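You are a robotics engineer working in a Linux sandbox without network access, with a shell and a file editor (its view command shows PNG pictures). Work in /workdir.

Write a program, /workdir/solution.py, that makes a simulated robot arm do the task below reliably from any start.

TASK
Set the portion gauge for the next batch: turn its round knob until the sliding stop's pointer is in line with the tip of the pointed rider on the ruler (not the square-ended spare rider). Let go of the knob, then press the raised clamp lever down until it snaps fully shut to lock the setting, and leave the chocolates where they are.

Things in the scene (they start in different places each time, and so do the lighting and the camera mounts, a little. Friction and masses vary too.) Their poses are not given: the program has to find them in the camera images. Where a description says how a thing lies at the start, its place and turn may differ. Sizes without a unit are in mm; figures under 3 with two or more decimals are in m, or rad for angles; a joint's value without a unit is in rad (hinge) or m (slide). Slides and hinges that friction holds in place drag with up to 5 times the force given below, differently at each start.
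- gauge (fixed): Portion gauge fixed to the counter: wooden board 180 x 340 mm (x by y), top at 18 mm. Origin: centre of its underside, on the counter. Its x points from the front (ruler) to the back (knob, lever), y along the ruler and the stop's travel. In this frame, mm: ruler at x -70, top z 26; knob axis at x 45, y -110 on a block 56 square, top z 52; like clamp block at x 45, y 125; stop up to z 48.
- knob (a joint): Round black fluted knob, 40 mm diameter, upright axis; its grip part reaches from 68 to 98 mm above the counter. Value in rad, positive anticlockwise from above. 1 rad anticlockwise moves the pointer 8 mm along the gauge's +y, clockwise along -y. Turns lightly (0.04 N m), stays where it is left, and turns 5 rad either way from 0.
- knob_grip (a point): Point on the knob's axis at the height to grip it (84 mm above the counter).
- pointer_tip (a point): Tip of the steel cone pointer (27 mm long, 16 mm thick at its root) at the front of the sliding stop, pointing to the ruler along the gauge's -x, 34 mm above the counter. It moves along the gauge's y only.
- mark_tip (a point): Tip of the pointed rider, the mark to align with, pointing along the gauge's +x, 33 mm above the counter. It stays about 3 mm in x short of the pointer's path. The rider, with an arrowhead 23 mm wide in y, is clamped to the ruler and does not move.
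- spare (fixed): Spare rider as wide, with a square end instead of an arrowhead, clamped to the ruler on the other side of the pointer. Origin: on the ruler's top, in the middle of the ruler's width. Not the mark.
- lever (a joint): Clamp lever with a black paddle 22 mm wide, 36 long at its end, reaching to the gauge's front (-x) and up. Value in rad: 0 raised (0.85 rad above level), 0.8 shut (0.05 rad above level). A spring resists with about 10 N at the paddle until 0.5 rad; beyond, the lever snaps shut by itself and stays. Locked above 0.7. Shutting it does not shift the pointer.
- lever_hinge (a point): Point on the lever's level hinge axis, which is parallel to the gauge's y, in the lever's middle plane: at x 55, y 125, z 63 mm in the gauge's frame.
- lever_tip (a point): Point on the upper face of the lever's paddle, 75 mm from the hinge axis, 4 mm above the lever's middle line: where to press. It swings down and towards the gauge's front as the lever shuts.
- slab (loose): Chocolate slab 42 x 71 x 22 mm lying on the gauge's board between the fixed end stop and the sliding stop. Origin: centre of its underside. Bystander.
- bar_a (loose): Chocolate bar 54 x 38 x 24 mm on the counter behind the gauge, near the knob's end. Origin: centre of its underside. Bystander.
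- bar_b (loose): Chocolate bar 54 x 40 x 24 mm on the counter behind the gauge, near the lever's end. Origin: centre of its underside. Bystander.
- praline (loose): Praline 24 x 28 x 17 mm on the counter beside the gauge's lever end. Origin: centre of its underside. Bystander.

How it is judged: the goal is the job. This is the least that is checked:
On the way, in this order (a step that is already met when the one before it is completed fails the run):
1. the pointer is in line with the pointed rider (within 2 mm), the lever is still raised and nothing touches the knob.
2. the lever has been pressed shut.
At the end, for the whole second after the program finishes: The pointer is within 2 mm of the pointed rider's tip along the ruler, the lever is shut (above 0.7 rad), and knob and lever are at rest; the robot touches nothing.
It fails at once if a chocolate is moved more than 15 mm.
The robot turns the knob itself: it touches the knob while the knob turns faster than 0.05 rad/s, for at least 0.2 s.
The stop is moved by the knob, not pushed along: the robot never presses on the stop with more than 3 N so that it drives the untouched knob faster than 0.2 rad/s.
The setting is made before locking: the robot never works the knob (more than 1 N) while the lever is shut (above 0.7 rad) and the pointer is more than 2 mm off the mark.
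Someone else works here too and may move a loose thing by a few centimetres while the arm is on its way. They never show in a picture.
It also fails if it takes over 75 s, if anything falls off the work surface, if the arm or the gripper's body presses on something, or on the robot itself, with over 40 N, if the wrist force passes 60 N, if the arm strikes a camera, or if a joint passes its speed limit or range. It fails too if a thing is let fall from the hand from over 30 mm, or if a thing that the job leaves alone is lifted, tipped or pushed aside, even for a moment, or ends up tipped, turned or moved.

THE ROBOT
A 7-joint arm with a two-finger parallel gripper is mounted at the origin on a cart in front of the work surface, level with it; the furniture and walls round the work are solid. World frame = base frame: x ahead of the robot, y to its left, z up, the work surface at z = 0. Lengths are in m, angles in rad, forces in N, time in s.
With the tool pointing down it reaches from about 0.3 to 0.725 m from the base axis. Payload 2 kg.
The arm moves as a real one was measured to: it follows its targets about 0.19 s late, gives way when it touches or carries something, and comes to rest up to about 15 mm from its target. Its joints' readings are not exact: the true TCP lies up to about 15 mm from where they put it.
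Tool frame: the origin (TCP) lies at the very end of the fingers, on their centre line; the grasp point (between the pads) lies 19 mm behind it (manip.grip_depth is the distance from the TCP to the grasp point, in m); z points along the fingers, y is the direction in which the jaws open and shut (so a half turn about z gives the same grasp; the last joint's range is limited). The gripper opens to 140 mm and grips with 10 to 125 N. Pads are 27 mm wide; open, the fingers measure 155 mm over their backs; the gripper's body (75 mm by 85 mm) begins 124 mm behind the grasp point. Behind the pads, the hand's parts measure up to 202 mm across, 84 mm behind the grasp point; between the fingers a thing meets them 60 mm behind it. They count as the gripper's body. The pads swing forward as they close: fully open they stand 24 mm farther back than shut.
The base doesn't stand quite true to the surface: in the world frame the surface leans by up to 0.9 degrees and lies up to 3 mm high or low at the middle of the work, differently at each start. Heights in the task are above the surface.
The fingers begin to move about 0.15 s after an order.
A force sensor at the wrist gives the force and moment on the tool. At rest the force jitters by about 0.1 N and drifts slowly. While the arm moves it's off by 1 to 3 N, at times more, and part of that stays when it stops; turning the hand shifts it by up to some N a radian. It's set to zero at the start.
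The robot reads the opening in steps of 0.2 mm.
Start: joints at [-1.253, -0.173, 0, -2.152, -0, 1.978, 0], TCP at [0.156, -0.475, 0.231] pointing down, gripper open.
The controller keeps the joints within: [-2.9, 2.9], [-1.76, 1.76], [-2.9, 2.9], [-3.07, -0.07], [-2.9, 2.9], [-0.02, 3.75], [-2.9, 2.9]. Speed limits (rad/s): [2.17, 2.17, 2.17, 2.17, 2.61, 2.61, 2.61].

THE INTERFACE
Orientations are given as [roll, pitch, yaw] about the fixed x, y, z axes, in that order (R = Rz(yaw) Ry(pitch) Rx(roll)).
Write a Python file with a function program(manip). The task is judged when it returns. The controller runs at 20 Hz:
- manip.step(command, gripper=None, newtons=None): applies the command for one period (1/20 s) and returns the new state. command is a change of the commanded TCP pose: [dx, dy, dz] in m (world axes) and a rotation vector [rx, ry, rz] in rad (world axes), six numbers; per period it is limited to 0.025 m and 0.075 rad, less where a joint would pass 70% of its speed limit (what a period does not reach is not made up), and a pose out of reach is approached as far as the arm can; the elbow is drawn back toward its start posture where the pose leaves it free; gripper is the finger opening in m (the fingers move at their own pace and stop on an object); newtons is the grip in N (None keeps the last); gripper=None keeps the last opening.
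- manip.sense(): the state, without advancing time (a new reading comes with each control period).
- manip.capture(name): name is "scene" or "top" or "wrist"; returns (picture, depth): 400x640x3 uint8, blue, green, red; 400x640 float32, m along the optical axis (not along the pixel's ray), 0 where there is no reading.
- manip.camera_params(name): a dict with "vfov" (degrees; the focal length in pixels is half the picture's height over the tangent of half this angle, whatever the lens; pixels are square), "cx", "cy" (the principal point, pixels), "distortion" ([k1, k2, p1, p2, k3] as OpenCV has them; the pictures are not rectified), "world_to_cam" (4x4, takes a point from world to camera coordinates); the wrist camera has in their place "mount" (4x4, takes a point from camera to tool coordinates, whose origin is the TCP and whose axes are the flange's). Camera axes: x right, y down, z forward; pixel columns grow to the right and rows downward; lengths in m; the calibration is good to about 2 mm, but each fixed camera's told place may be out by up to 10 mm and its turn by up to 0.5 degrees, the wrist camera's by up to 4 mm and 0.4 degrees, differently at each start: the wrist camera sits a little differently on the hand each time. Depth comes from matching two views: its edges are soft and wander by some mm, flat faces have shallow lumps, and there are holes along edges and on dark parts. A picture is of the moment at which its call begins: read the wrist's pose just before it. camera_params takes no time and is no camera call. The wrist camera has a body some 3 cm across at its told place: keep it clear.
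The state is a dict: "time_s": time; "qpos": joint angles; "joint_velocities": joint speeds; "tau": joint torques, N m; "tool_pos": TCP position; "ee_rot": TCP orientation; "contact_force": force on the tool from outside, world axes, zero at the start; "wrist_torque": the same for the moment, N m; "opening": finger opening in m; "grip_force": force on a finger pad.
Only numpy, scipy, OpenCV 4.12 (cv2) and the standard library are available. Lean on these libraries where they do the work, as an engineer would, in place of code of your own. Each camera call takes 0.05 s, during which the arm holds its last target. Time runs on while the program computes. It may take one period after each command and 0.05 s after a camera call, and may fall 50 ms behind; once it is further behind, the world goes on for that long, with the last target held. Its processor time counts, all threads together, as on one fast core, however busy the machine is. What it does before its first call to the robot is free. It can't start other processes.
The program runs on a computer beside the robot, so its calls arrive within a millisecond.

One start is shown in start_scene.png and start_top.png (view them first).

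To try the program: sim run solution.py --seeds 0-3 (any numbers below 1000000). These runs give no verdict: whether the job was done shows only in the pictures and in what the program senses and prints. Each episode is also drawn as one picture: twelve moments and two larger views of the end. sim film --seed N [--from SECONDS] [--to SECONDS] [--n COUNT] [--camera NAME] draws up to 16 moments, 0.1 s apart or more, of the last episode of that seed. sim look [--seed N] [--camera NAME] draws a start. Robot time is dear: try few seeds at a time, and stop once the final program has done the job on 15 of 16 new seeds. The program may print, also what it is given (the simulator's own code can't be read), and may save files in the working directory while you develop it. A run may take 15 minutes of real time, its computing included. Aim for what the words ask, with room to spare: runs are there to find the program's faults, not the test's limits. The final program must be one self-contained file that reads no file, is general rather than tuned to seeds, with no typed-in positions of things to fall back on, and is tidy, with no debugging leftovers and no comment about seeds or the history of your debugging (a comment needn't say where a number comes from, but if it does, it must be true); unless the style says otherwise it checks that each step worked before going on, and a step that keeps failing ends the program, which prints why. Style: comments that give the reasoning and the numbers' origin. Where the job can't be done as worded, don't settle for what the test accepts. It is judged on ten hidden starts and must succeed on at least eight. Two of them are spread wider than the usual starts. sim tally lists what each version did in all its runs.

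View /workdir/start_scene.png

View /workdir/start_top.png

```bash
cd /workdir; ls -la; sim --help; sim run --help; sim look --help; nproc; python3 -c "import matplotlib; print('mpl')"
```

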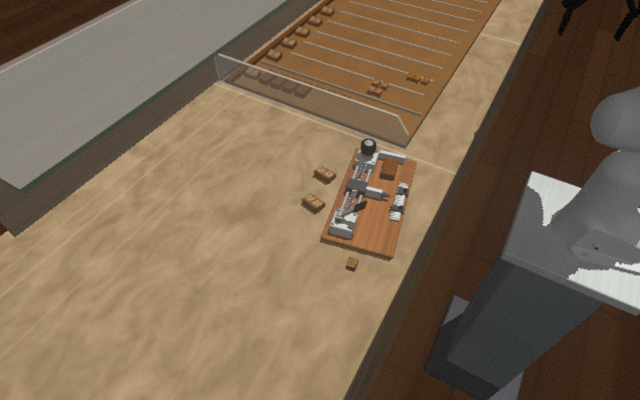

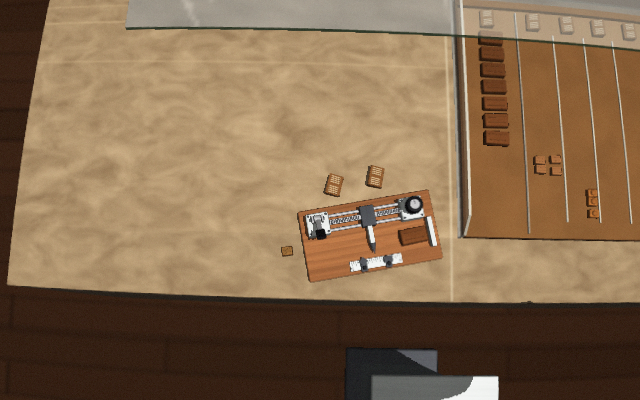

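```text
total 792
drwxr-xr-x  3 agent agent   4096 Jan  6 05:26 .
drwxr-xr-x 23 root  root    4096 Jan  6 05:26 ..
drwxr-xr-x  2 agent agent   4096 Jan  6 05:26 pics
-rw-r--r--  1 agent agent 413487 Jan  1  1970 start_scene.png
-rw-r--r--  1 agent agent 381911 Jan  1  1970 start_top.png
usage: sim [-h] {run,look,film,tally} ...

positional arguments:
  {run,look,film,tally}

options:
  -h, --help            show this help message and exit
usage: sim run [-h] [--seeds SEEDS] [--film] program

positional arguments:
  program

options:
  -h, --help     show this help message and exit
  --seeds SEEDS
  --film
usage: sim look [-h] [--seed SEED] [--camera CAMERA]

options:
  -h, --help       show this help message and exit
  --seed SEED
  --camera CAMERA
4
Traceback (most recent call last):
  File "<string>", line 1, in <module>
    import matplotlib; print('mpl')
    ^^^^^^^^^^^^^^^^^
ModuleNotFoundError: No module named 'matplotlib'
```

```bash
cd /workdir; mkdir -p d; cat > p0.py <<'E'
import numpy as np, pickle, time
def program(m):
    out={}
    for n in ("scene","top","wrist"):
        out[n]=(m.capture(n),m.camera_params(n)); print(n,out[n][1])
    print(m.sense(), m.grip_depth)
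    pickle.dump(out,open("d/start_%d.pkl"%int(time.time()*10%1e7),"wb"))
E
sim run p0.py --seeds 0-3; ls d pics
```

```text
seed 0: ran (1.45 s)
  peaks (forces smoothed over 0.04 s; joint_speed as a share of its limit): {'wrist_N': 0.07, 'joint_speed': 0.0}
  printed:
    scene {'vfov': 52.34237586765723, 'cx': 317.99810609885, 'cy': 202.440415153292, 'distortion': array([0.01418484, 0.        , 0.        , 0.        , 0.        ]), 'world_to_cam': array([[-0.90184487, -0.43167191, -0.01830857,  0.6158559 ],
           [-0.32691312,  0.70946364, -0.62433097,  0.0228992 ],
           [ 0.2824954 , -0.55706437, -0.78094535,  1.03318965],
           [ 0.        ,  0.        ,  0.        ,  1.        ]])}
    top {'vfov': 39.27726238426658, 'cx': 318.4830548385007, 'cy': 203.43567958330223, 'distortion': array([-0.17151162,  0.        ,  0.        ,  0.        ,  0.        ]), 'world_to_cam': array([[-2.70314593e-04, -9.99980655e-01, -6.21426382e-03,
             3.32326359e-01],
           [-9.81297640e-01,  1.46147753e-03, -1.92491052e-01,
             5.82041202e-01],
           [ 1.92496411e-01,  6.04600928e-03, -9.81279052e-01,
             1.30174000e+00],
           [ 0.00000000e+00,  0.00000000e+00,  0.00000000e+00,
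             1.00000000e+00]])}
    wrist {'vfov': 50.12970856009115, 'cx': 318.0982831324122, 'cy': 200.15903438665507, 'distortion': array([0.0030169, 0.       , 0.       , 0.       , 0.       ]), 'mount': array([[-7.96124116e-04,  9.75675741e-01,  2.19217279e-01,
            -7.27559269e-02],
           [-9.99999394e-01, -6.10064477e-04, -9.16435616e-04,
             5.48203742e-03],
           [-7.60407324e-04, -2.19217876e-01,  9.75675635e-01,
            -2.24225718e-01],
           [ 0.00000000e+00,  0.00000000e+00,  0.00000000e+00,
             1.00000000e+00]])}
    {'time_s': 0.15, 'qpos': array([-1.25302275e+00, -1.71573939e-01,  4.13604248e-05, -2.15141220e+00,
           -2.04263217e-05,  1.97829597e+00,  4.87508792e-05]), 'joint_velocities': array([-0.0028976 ,  0.00015071,  0.00095927, -0.00066919,  0.00397379,
            0.00382006, -0.00189946]), 'tau': array([ -0.06151874, -25.62061634,  -0.26171988,  24.05571384,
             0.6524758 ,   2.59749162,   0.05989806]), 'tool_pos': array([ 0.1562172 , -0.47489527,  0.23040989]), 'ee_rot': array([ 3.14156678e+00,  1.54229233e-03, -1.25302266e+00]), 'contact_force': array([ 0.00778698,  0.11485743, -0.03751481]), 'wrist_torque': array([ 0.00445396, -0.00641907, -0.00124985]), 'grip_force': 0.0, 'opening': 0.13997400000000002} 0.0188
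seed 1: ran (1.45 s)
  peaks (forces smoothed over 0.04 s; joint_speed as a share of its limit): {'wrist_N': 0.07, 'joint_speed': 0.0}
  printed:
    scene {'vfov': 52.34237586765723, 'cx': 317.99810609885, 'cy': 202.440415153292, 'distortion': array([0.01418484, 0.        , 0.        , 0.        , 0.        ]), 'world_to_cam': array([[-0.87048625, -0.49215337,  0.00622439,  0.67456468],
           [-0.38742881,  0.67734748, -0.62537933,  0.05569999],
           [ 0.30356647, -0.54679562, -0.78029606,  1.02059466],
           [ 0.        ,  0.        ,  0.        ,  1.        ]])}
    top {'vfov': 39.27726238426658, 'cx': 318.4830548385007, 'cy': 203.43567958330223, 'distortion': array([-0.17151162,  0.        ,  0.        ,  0.        ,  0.        ]), 'world_to_cam': array([[-0.01888249, -0.9998198 ,  0.00195482,  0.33068097],
           [-0.98745906,  0.01834247, -0.1568061 ,  0.53911949],
           [ 0.15674198, -0.00489119, -0.98762747,  1.3161827 ],
           [ 0.        ,  0.        ,  0.        ,  1.        ]])}
    wrist {'vfov': 50.12970856009115, 'cx': 318.0982831324122, 'cy': 200.15903438665507, 'distortion': array([0.0030169, 0.       , 0.       , 0.       , 0.       ]), 'mount': array([[-7.96124116e-04,  9.75675741e-01,  2.19217279e-01,
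            -7.27557689e-02],
           [-9.99999394e-01, -6.10064477e-04, -9.16435616e-04,
             5.48060386e-03],
           [-7.60407324e-04, -2.19217876e-01,  9.75675635e-01,
            -2.24226077e-01],
           [ 0.00000000e+00,  0.00000000e+00,  0.00000000e+00,
             1.00000000e+00]])}
    {'time_s': 0.15, 'qpos': array([-1.25300615e+00, -1.71577588e-01, -5.75085351e-06, -2.15140394e+00,
           -7.28264708e-05,  1.97822767e+00,  1.76501798e-06]), 'joint_velocities': array([-0.00052245, -0.00205916, -0.0025799 ,  0.00184753, -0.00234562,
            0.00121901,  0.00105113]), 'tau': array([  0.31768956, -25.75713862,   0.18892548,  24.01760132,
             0.67153709,   2.58460736,   0.06561389]), 'tool_pos': array([ 0.15618326, -0.47488531,  0.23040964]), 'ee_rot': array([ 3.14152681e+00,  1.59868725e-03, -1.25298472e+00]), 'contact_force': array([-0.01416711,  0.08162869,  0.06664433]), 'wrist_torque': array([ 0.00304259,  0.00428827, -0.00446897]), 'grip_force': 0.0, 'opening': 0.13997400000000002} 0.0188
seed 2: ran (1.45 s)
  peaks (forces smoothed over 0.04 s; joint_speed as a share of its limit): {'wrist_N': 0.06, 'joint_speed': 0.0}
  printed:
    scene {'vfov': 52.34237586765723, 'cx': 317.99810609885, 'cy': 202.440415153292, 'distortion': array([0.01418484, 0.        , 0.        , 0.        , 0.        ]), 'world_to_cam': array([[-0.87883358, -0.47706544, -0.00775262,  0.63152361],
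           [-0.36968785,  0.69111852, -0.6210363 ,  0.04394287],
           [ 0.30163293, -0.54292151, -0.78374346,  1.02306273],
           [ 0.        ,  0.        ,  0.        ,  1.        ]])}
    top {'vfov': 39.27726238426658, 'cx': 318.4830548385007, 'cy': 203.43567958330223, 'distortion': array([-0.17151162,  0.        ,  0.        ,  0.        ,  0.        ]), 'world_to_cam': array([[-0.02954555, -0.99936638, -0.01984671,  0.3386351 ],
           [-0.98084556,  0.03281105, -0.19200372,  0.55679899],
           [ 0.19253326,  0.0137937 , -0.9811935 ,  1.32422919],
           [ 0.        ,  0.        ,  0.        ,  1.        ]])}
    wrist {'vfov': 50.12970856009115, 'cx': 318.0982831324122, 'cy': 200.15903438665507, 'distortion': array([0.0030169, 0.       , 0.       , 0.       , 0.       ]), 'mount': array([[-7.96124116e-04,  9.75675741e-01,  2.19217279e-01,
            -7.27560419e-02],
           [-9.99999394e-01, -6.10064477e-04, -9.16435616e-04,
             5.47941800e-03],
           [-7.60407324e-04, -2.19217876e-01,  9.75675635e-01,
            -2.24226275e-01],
           [ 0.00000000e+00,  0.00000000e+00,  0.00000000e+00,
             1.00000000e+00]])}
    {'time_s': 0.15, 'qpos': array([-1.25298553e+00, -1.71517976e-01,  2.37837058e-05, -2.15143710e+00,
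           -2.10169598e-05,  1.97825728e+00, -1.80195218e-05]), 'joint_velocities': array([ 1.82945318e-03,  7.63973911e-04,  2.19379918e-03, -3.84434693e-05,
           -1.68231301e-03, -1.68415554e-03, -5.73248517e-04]), 'tau': array([ -0.15703243, -25.59087162,  -0.37144381,  24.05445039,
             0.65383498,   2.59833887,   0.07584509]), 'tool_pos': array([ 0.15621741, -0.47486364,  0.23036676]), 'ee_rot': array([ 3.14156934e+00,  1.66184638e-03, -1.25293575e+00]), 'contact_force': array([-0.03694073,  0.02475648, -0.00299314]), 'wrist_torque': array([ 0.00340832, -0.00359657,  0.00098936]), 'grip_force': 0.0, 'opening': 0.13997400000000002} 0.0188
seed 3: ran (1.45 s)
  peaks (forces smoothed over 0.04 s; joint_speed as a share of its limit): {'wrist_N': 0.08, 'joint_speed': 0.0}
  printed:
    scene {'vfov': 52.34237586765723, 'cx': 317.99810609885, 'cy': 202.440415153292, 'distortion': array([0.01418484, 0.        , 0.        , 0.        , 0.        ]), 'world_to_cam': array([[-8.69354339e-01, -4.94188366e-01, -9.44338850e-04,
             6.46798585e-01],
           [-3.82829861e-01,  6.74663313e-01, -6.31086929e-01,
             5.53012969e-02],
           [ 3.12512929e-01, -5.48276639e-01, -7.75711542e-01,
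             1.02441961e+00],
           [ 0.00000000e+00,  0.00000000e+00,  0.00000000e+00,
             1.00000000e+00]])}
    top {'vfov': 39.27726238426658, 'cx': 318.4830548385007, 'cy': 203.43567958330223, 'distortion': array([-0.17151162,  0.        ,  0.        ,  0.        ,  0.        ]), 'world_to_cam': array([[-0.012087  , -0.99990091, -0.0072161 ,  0.32405052],
           [-0.98161205,  0.0132402 , -0.19042712,  0.55619301],
           [ 0.19050379,  0.00478171, -0.98167481,  1.31815008],
           [ 0.        ,  0.        ,  0.        ,  1.        ]])}
    wrist {'vfov': 50.12970856009115, 'cx': 318.0982831324122, 'cy': 200.15903438665507, 'distortion': array([0.0030169, 0.       , 0.       , 0.       , 0.       ]), 'mount': array([[-7.96124116e-04,  9.75675741e-01,  2.19217279e-01,
            -7.27555798e-02],
           [-9.99999394e-01, -6.10064477e-04, -9.16435616e-04,
             5.48132102e-03],
           [-7.60407324e-04, -2.19217876e-01,  9.75675635e-01,
            -2.24225960e-01],
           [ 0.00000000e+00,  0.00000000e+00,  0.00000000e+00,
             1.00000000e+00]])}
    {'time_s': 0.15, 'qpos': array([-1.25299834e+00, -1.71544407e-01,  7.29202544e-05, -2.15143486e+00,
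            7.21090042e-06,  1.97819357e+00, -2.64884843e-05]), 'joint_velocities': array([ 1.21314486e-03,  4.16739170e-04,  3.54198331e-03, -1.67744531e-03,
           -1.84888030e-03,  5.92940480e-05,  5.18947568e-04]), 'tau': array([ -0.40367086, -25.86072063,  -0.65216363,  23.9946639 ,
             0.63024139,   2.58237555,   0.06323277]), 'tool_pos': array([ 0.15623536, -0.47483805,  0.23037546]), 'ee_rot': array([ 3.14158687e+00,  1.69689058e-03, -1.25290288e+00]), 'contact_force': array([ 0.00702046, -0.05660951, -0.09944212]), 'wrist_torque': array([ 0.00244902,  0.00396594, -0.00290433]), 'grip_force': 0.0, 'opening': 0.13997400000000002} 0.0188
4 run
d:
start_2133643.pkl
start_2133644.pkl

pics:
```

```bash
cd /workdir; cat > lib.py <<'E'
import numpy as np, cv2, pickle
def cloud(depth,p,T):
    h,w=depth.shape; f=h/2/np.tan(np.radians(p['vfov'])/2)
    K=np.array([[f,0,p['cx']],[0,f,p['cy']],[0,0,1]])
    uv=np.stack(np.meshgrid(np.arange(w),np.arange(h)),-1).astype(np.float32).reshape(-1,1,2)
    n=cv2.undistortPoints(uv,K,p['distortion']).reshape(h,w,2)
    P=np.dstack([n*depth[...,None],depth])
    return P@T[:3,:3].T+T[:3,3]
def col(z,lo,hi,valid):
    c=cv2.applyColorMap(np.clip((z-lo)/(hi-lo)*255,0,255).astype(np.uint8),cv2.COLORMAP_TURBO); c[~valid]=0; return c
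E
python3 - <<'E'
from lib import *
import glob
o=pickle.load(open(sorted(glob.glob('d/start*'))[0],'rb'))
rows=[]
for n in ('top','scene'):
    (im,d),p=o[n]; P=cloud(d,p,np.linalg.inv(p['world_to_cam']))
    rows.append(np.hstack([im,col(P[...,2],-.02,.15,d>0)]))
    if n=='top':
        for u,v in [(460,100),(460,230),(300,295),(200,25),(370,235),(100,100)]: print(u,v,P[v,u])
rows.append(np.hstack([o['wrist'][0][0],col(o['wrist'][0][1],0,1.5,o['wrist'][0][1]>0)]))
cv2.imwrite('v.png',np.vstack(rows))
E
for s in 1 2 3 4 5 6; do sim look --seed $s --camera top; done
```

View /workdir/v.png

```text
460 100 [ 0.87132902 -0.04355764  0.00765243]
460 230 [ 0.52395681 -0.02507868  0.00410141]
300 295 [0.36338299 0.3772052  0.01445351]
200 25 [0.88808273 0.56970885 0.37810735]
370 235 [0.50667943 0.2069515  0.04454486]
100 100 [0.87728083 0.92307044 0.01210442]
picture: /workdir/pics/look_1.png
picture: /workdir/pics/look_2.png
picture: /workdir/pics/look_3.png
picture: /workdir/pics/look_4.png
picture: /workdir/pics/look_5.png
picture: /workdir/pics/look_6.png
```

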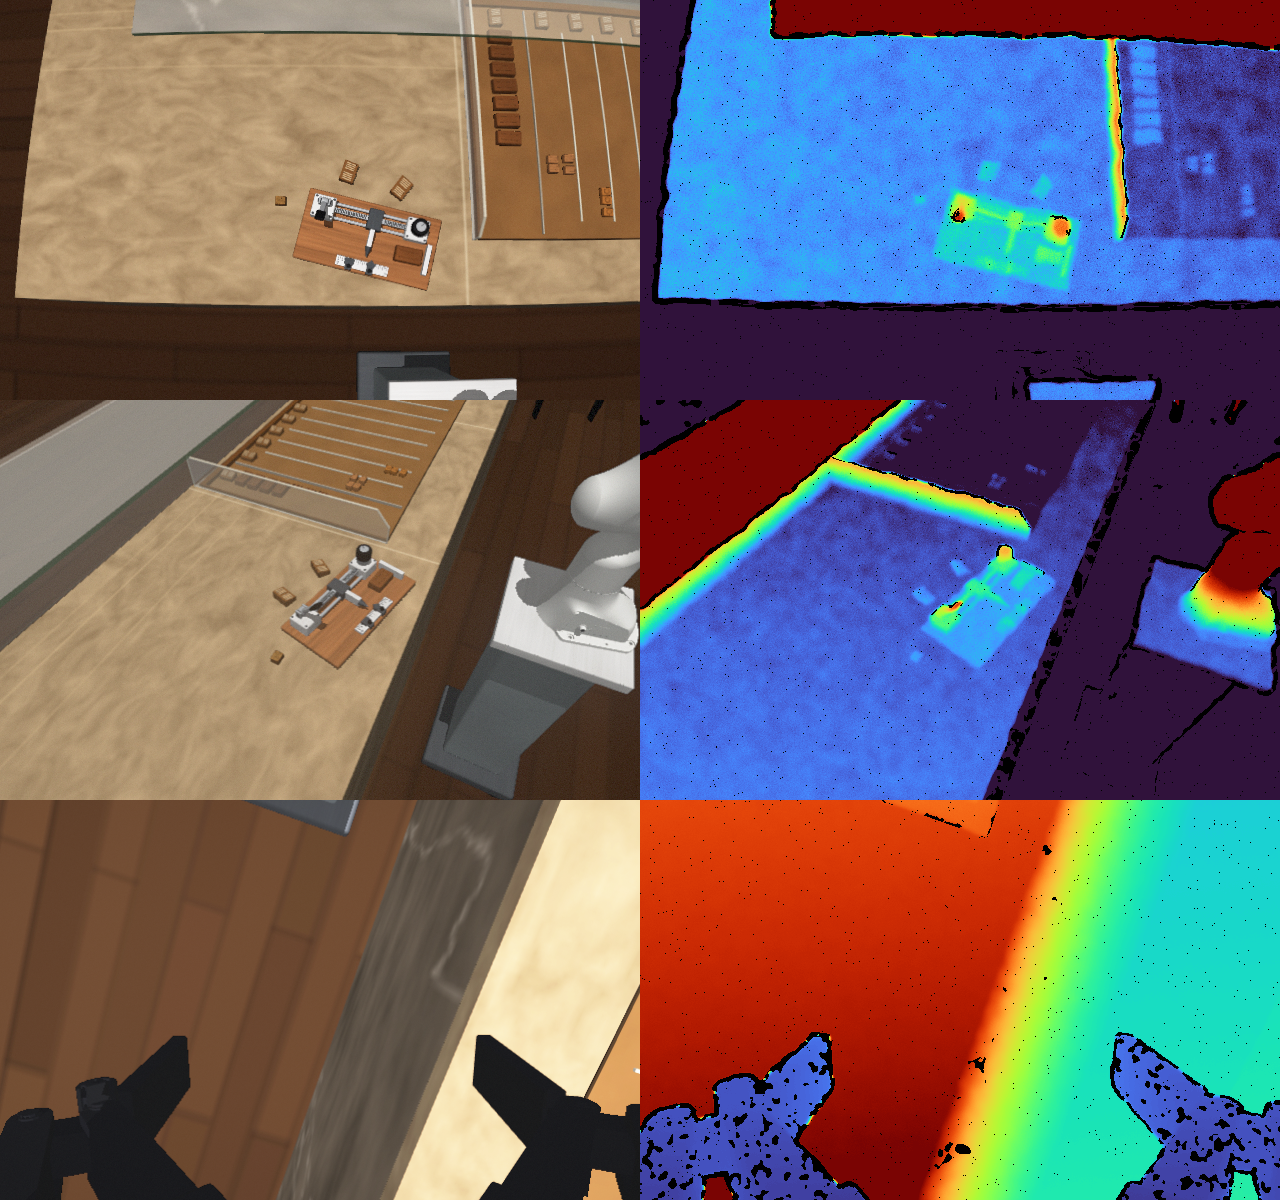

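```bash
cd /workdir; python3 - <<'E'
import cv2,numpy as np
ims=[cv2.imread(f'pics/look_{s}.png') for s in range(1,7)]; print(ims[0].shape)
cv2.imwrite('v.png',np.vstack([np.hstack(ims[i:i+2]) for i in (0,2,4)]))
E
```

View /workdir/v.png

```text
(400, 640, 3)
```

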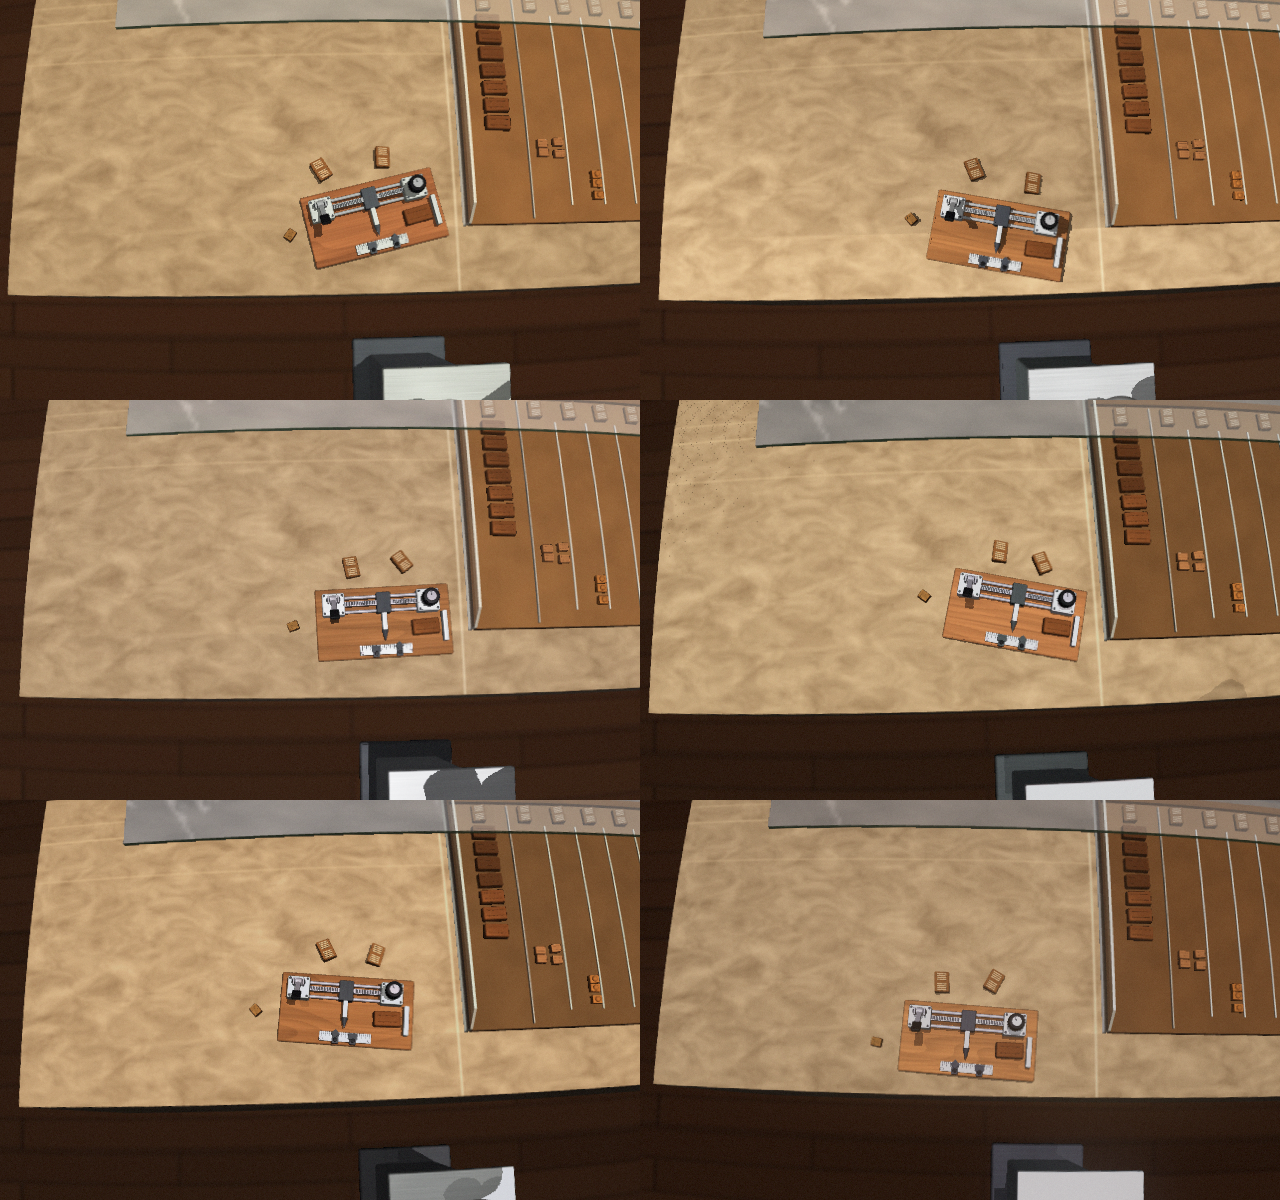

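```bash
cd /workdir; cat > base.py <<'E'
import cv2
import numpy as np
from scipy.spatial.transform import Rotation as Rot
cv2.setNumThreads(1)
DT=0.05
def rz(a): return Rot.from_euler("z",a).as_matrix()
def down(yaw): return Rot.from_euler("xyz",[np.pi,0,yaw]).as_matrix()
def pose(R,p):
    T=np.eye(4); T[:3,:3]=R; T[:3,3]=p; return T
def apply(T,p): return np.asarray(p)@T[:3,:3].T+T[:3,3]
def cloud(depth,p,T):
    h,w=depth.shape; f=h/2/np.tan(np.radians(p['vfov'])/2)
    K=np.array([[f,0,p['cx']],[0,f,p['cy']],[0,0,1]])
    uv=np.stack(np.meshgrid(np.arange(w),np.arange(h)),-1).astype(np.float32).reshape(-1,1,2)
    n=cv2.undistortPoints(uv,K,p['distortion']).reshape(h,w,2)
    return apply(T,np.dstack([n*depth[...,None],depth]))
def model(x,y):
    z=np.zeros_like(x)
    def box(cx,cy,sx,sy,h): z[(abs(x-cx)<sx/2)&(abs(y-cy)<sy/2)]=h
    box(0,0,.18,.34,.018); box(-.07,0,.024,.12,.026); box(.045,-.11,.056,.056,.052); box(.045,.125,.056,.056,.052)
    z[np.hypot(x-.045,y+.11)<.02]=.098
    box(.01,.125,.025,.022,.11)
    return z
def coarse(depth,p):
    P=cloud(depth,p,np.linalg.inv(p['world_to_cam']))[depth>0]
    P=P[(P[:,0]>.25)&(P[:,0]<.85)&(abs(P[:,1])<.7)&(P[:,2]>-.04)&(P[:,2]<.16)]
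    A=np.c_[P[:,:2],np.ones(len(P))]; c=np.array([0,0,np.median(P[:,2])])
    for tol in (.015,.01,.006,.005):
        k=abs(P[:,2]-A@c)<tol; c=np.linalg.lstsq(A[k],P[k,2],rcond=None)[0]
    h=P[:,2]-A@c
    res=.004; ex=np.arange(.15,.95,res); ey=np.arange(-.7,.7,res)
    n=np.histogram2d(P[:,0],P[:,1],(ex,ey))[0]; s=np.histogram2d(P[:,0],P[:,1],(ex,ey),weights=h)[0]
    H=(cv2.GaussianBlur(s,(0,0),.7)/np.maximum(cv2.GaussianBlur(n,(0,0),.7),1e-3)).astype(np.float32)
    H=np.sqrt(np.clip(H-.004,0,.1))
    g=np.arange(-50,51)*res; X,Y=np.meshgrid(g,g,indexing='ij'); best=(-1,)
    for a in np.radians(np.arange(-60,61,2)):
        t=model(np.cos(a)*X+np.sin(a)*Y,-np.sin(a)*X+np.cos(a)*Y)
        r=cv2.matchTemplate(H,np.sqrt(np.clip(t-.004,0,.1)).astype(np.float32),cv2.TM_CCORR)-.5*np.clip(t-.004,0,.1).sum()
        _,v,_,(j,i)=cv2.minMaxLoc(r)
        if v>best[0]: best=(v,a,ex[i+50]+res/2,ey[j+50]+res/2,v/(.5*np.clip(t-.004,0,.1).sum()))
    v,a,x,y,q=best
    print('coarse',best)
    return pose(rz(a),[x,y,c@[x,y,1]]),a
class Arm:
    def __init__(s,m):
        s.m=m; s.st=m.sense(); s.p=s.st['tool_pos'].copy(); s.R=s.rot(); s.log=[]
    def rot(s): return Rot.from_euler('xyz',s.st['ee_rot']).as_matrix()
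    def step(s,dp=np.zeros(3),dr=np.zeros(3),**k):
        s.st=s.m.step(np.r_[dp,dr],**k); s.p=s.p+dp; s.R=Rot.from_rotvec(dr).as_matrix()@s.R
        s.log.append((s.st,s.p.copy(),s.R.copy()))
    def wait(s,t,**k):
        for _ in range(round(t/DT)): s.step(**k)
    def move(s,p,R,v=.25,w=.9):
        dp=p-s.p; dr=Rot.from_matrix(R@s.R.T).as_rotvec()
        n=max(6,int(1.5*max(np.linalg.norm(dp)/v,np.linalg.norm(dr)/w)/DT)+1)
        u=np.linspace(0,1,n+1)
        for d in np.diff(u*u*(3-2*u)): s.step(dp*d,dr*d)
    def shot(s):
        s.st=s.m.sense(); T=pose(s.rot(),s.st['tool_pos']); im,d=s.m.capture('wrist'); p=s.m.camera_params('wrist')
        return dict(im=im,d=d,p=p,tool=T,T=T@p['mount'])
E
cat > p1.py <<'E'
exec(open('/workdir/base.py').read())
import pickle,os
def program(m):
    G,a=coarse(m.capture('top')[1],m.camera_params('top'))
    A=Arm(m); shots=[]
    for p,y,g in [((.03,0,.2),0,.14),((.01,0,.10),0,.14),((.045,-.11,.14),0,.07),((.045,-.11,.14),1.57,.07),((.045,-.11,.14),-1.57,.04),((0,.125,.19),0,0)]:
        tgt=apply(G,p)
        if p[1]>.1: A.move(apply(G,(.045,-.11,.2)),down(a-.7))
        if y<-1: A.move(tgt,down(a))
        A.step(gripper=g)
        A.move(tgt,down(a+y)); A.wait(1.0)
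        print(A.st['time_s'],(A.st['tool_pos']-tgt)*1e3,Rot.from_matrix(A.rot()@A.R.T).as_rotvec(),A.st['contact_force'],A.st['qpos'].round(2))
        shots.append(A.shot())
    pickle.dump((G,shots,A.log),open('d/p1_%d.pkl'%(G[0,3]*1e4),'wb'))
E
python3 - <<'E'
from base import *
import glob,pickle,time
for f in glob.glob('d/start*'):
    o=pickle.load(open(f,'rb')); t=time.time(); print(coarse(o['top'][0][1],o['top'][1]),time.time()-t)
E
sim run p1.py --seeds 0-1; ls d
```

```text
coarse (44.445381713867185, np.float64(0.03490658503988659), np.float64(0.5200000000000004), np.float64(0.1540000000000008), np.float64(1.1892059108970723))
(array([[ 0.99939083, -0.0348995 ,  0.        ,  0.52      ],
       [ 0.0348995 ,  0.99939083,  0.        ,  0.154     ],
       [ 0.        ,  0.        ,  1.        , -0.00124766],
       [ 0.        ,  0.        ,  0.        ,  1.        ]]), np.float64(0.03490658503988659)) 0.13555145263671875
coarse (44.74902960205078, np.float64(-0.24434609527920614), np.float64(0.5040000000000003), np.float64(0.21000000000000085), np.float64(1.1985491108327293))
(array([[ 0.97029573,  0.2419219 ,  0.        ,  0.504     ],
       [-0.2419219 ,  0.97029573, -0.        ,  0.21      ],
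       [-0.        ,  0.        ,  1.        ,  0.00931496],
       [ 0.        ,  0.        ,  0.        ,  1.        ]]), np.float64(-0.24434609527920614)) 0.12241482734680176
seed 0: ran (25.08 s, 0.13 s of it while the program computed)
  peaks (forces smoothed over 0.04 s; joint_speed as a share of its limit): {'wrist_N': 1.78, 'joint_speed': 0.34}
  printed:
    coarse (43.342115844726564, np.float64(-0.24434609527920614), np.float64(0.5040000000000003), np.float64(0.21000000000000085), np.float64(1.160866612511425))
    5.9333 [-2.07427726  0.10551002 -3.39443435] [ 0.01082234 -0.00563864  0.00605122] [-0.74522345 -0.07279554 -0.05882778] [ 0.05  0.04  0.32 -1.97 -0.01  2.02  0.61]
    7.6833 [-3.23679489 -0.23536629 -4.70882302] [0.00246509 0.02126722 0.00698688] [-0.89615808 -0.10201873  0.02378493] [ 0.2   0.12  0.18 -2.14 -0.02  2.24  0.63]
    9.5333 [ 6.98019946 -3.22468571 -4.07575602] [-0.01171837 -0.00432943 -0.0148963 ] [-0.77793204 -0.29823381 -0.1593256 ] [ 0.15  0.01  0.03 -2.17 -0.02  2.18  0.44]
    13.2833 [ 6.8733105  -2.46963053 -4.06699528] [-0.01177367 -0.00440554 -0.0143454 ] [-0.70670373 -1.41241194 -0.01107101] [ 0.16  0.01  0.02 -2.17 -0.02  2.18 -1.13]
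    19.6833 [ 6.72835844 -4.12598166 -4.18227722] [-0.01203227 -0.00300877  0.01475403] [ 0.52670894 -0.10005688 -0.04820412] [ 0.16  0.01  0.01 -2.17 -0.02  2.18  1.98]
    23.7333 [-2.47349853 -0.21842724 -3.09371553] [ 0.00858467 -0.00474577 -0.01904345] [-0.95729267 -0.16287692  0.02428551] [ 0.44  0.22  0.12 -1.76 -0.02  1.99  0.84]
seed 1: ran (25.05 s, 0.15 s of it while the program computed)
  peaks (forces smoothed over 0.04 s; joint_speed as a share of its limit): {'wrist_N': 1.76, 'joint_speed': 0.34}
  printed:
    coarse (44.297316284179686, np.float64(0.20943951023931956), np.float64(0.5160000000000003), np.float64(0.18200000000000083), np.float64(1.1842618977190131))
    5.9 [-1.57537948  0.15028178 -3.32089432] [ 0.01028878 -0.00776558  0.00215479] [-0.01045249  0.9564012   0.11734815] [ 0.05  0.07  0.29 -1.97 -0.01  2.05  0.13]
    7.65 [-2.87448125 -0.09772399 -4.70275199] [0.00391323 0.02014435 0.00626458] [0.11599606 0.76757677 0.03438251] [ 0.18  0.15  0.16 -2.13 -0.02  2.26  0.13]
    9.5 [-1.33236233 -4.06893117 -2.33498383] [-0.00787279 -0.01259742 -0.01556485] [ 0.21065722  0.93650907 -0.08367882] [ 0.11  0.16  0.03 -2.01 -0.02  2.18 -0.04]
    13.25 [-1.86938787 -0.80061266 -2.25463025] [-0.00188832 -0.01007198 -0.01605314] [-0.62149095  1.19148311  0.25036027] [ 0.08  0.16  0.07 -2.01 -0.02  2.17 -1.61]
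    19.65 [-1.90126572 -4.70462366 -2.36878485] [-0.01309685 -0.00988633  0.01575068] [-0.08208499 -0.0797144   0.05085215] [ 0.21  0.16 -0.07 -2.01 -0.    2.17  1.49]
    23.7 [-3.85072543  0.04703899 -0.79284917] [ 0.00079094  0.0149951  -0.02044917] [ 0.27849975  1.0416894  -0.03504053] [ 0.42  0.09  0.14 -1.95 -0.    2.03  0.37]
seed 0 drawn, picture: /workdir/pics/film_6_0.png
seed 1 drawn, picture: /workdir/pics/film_6_1.png
2 run
p1_5040.pkl
p1_5160.pkl
start_2133643.pkl
start_2133644.pkl
```

```bash
cd /workdir; python3 - <<'E'
from base import *
import pickle
from lib import col
G,S,L=pickle.load(open('d/p1_5040.pkl','rb'))
cv2.imwrite('v.png',np.vstack([np.hstack([S[i]['im'],S[i+1]['im']]) for i in (0,2,4)]))
c=[col(apply(np.linalg.inv(G),cloud(s['d'],s['p'],s['T']))[...,2],-.01,.13,s['d']>0) for s in S]
cv2.imwrite('v2.png',np.vstack([np.hstack(c[i:i+2]) for i in (0,2,4)]))
E
```

View /workdir/v.png

View /workdir/v2.png

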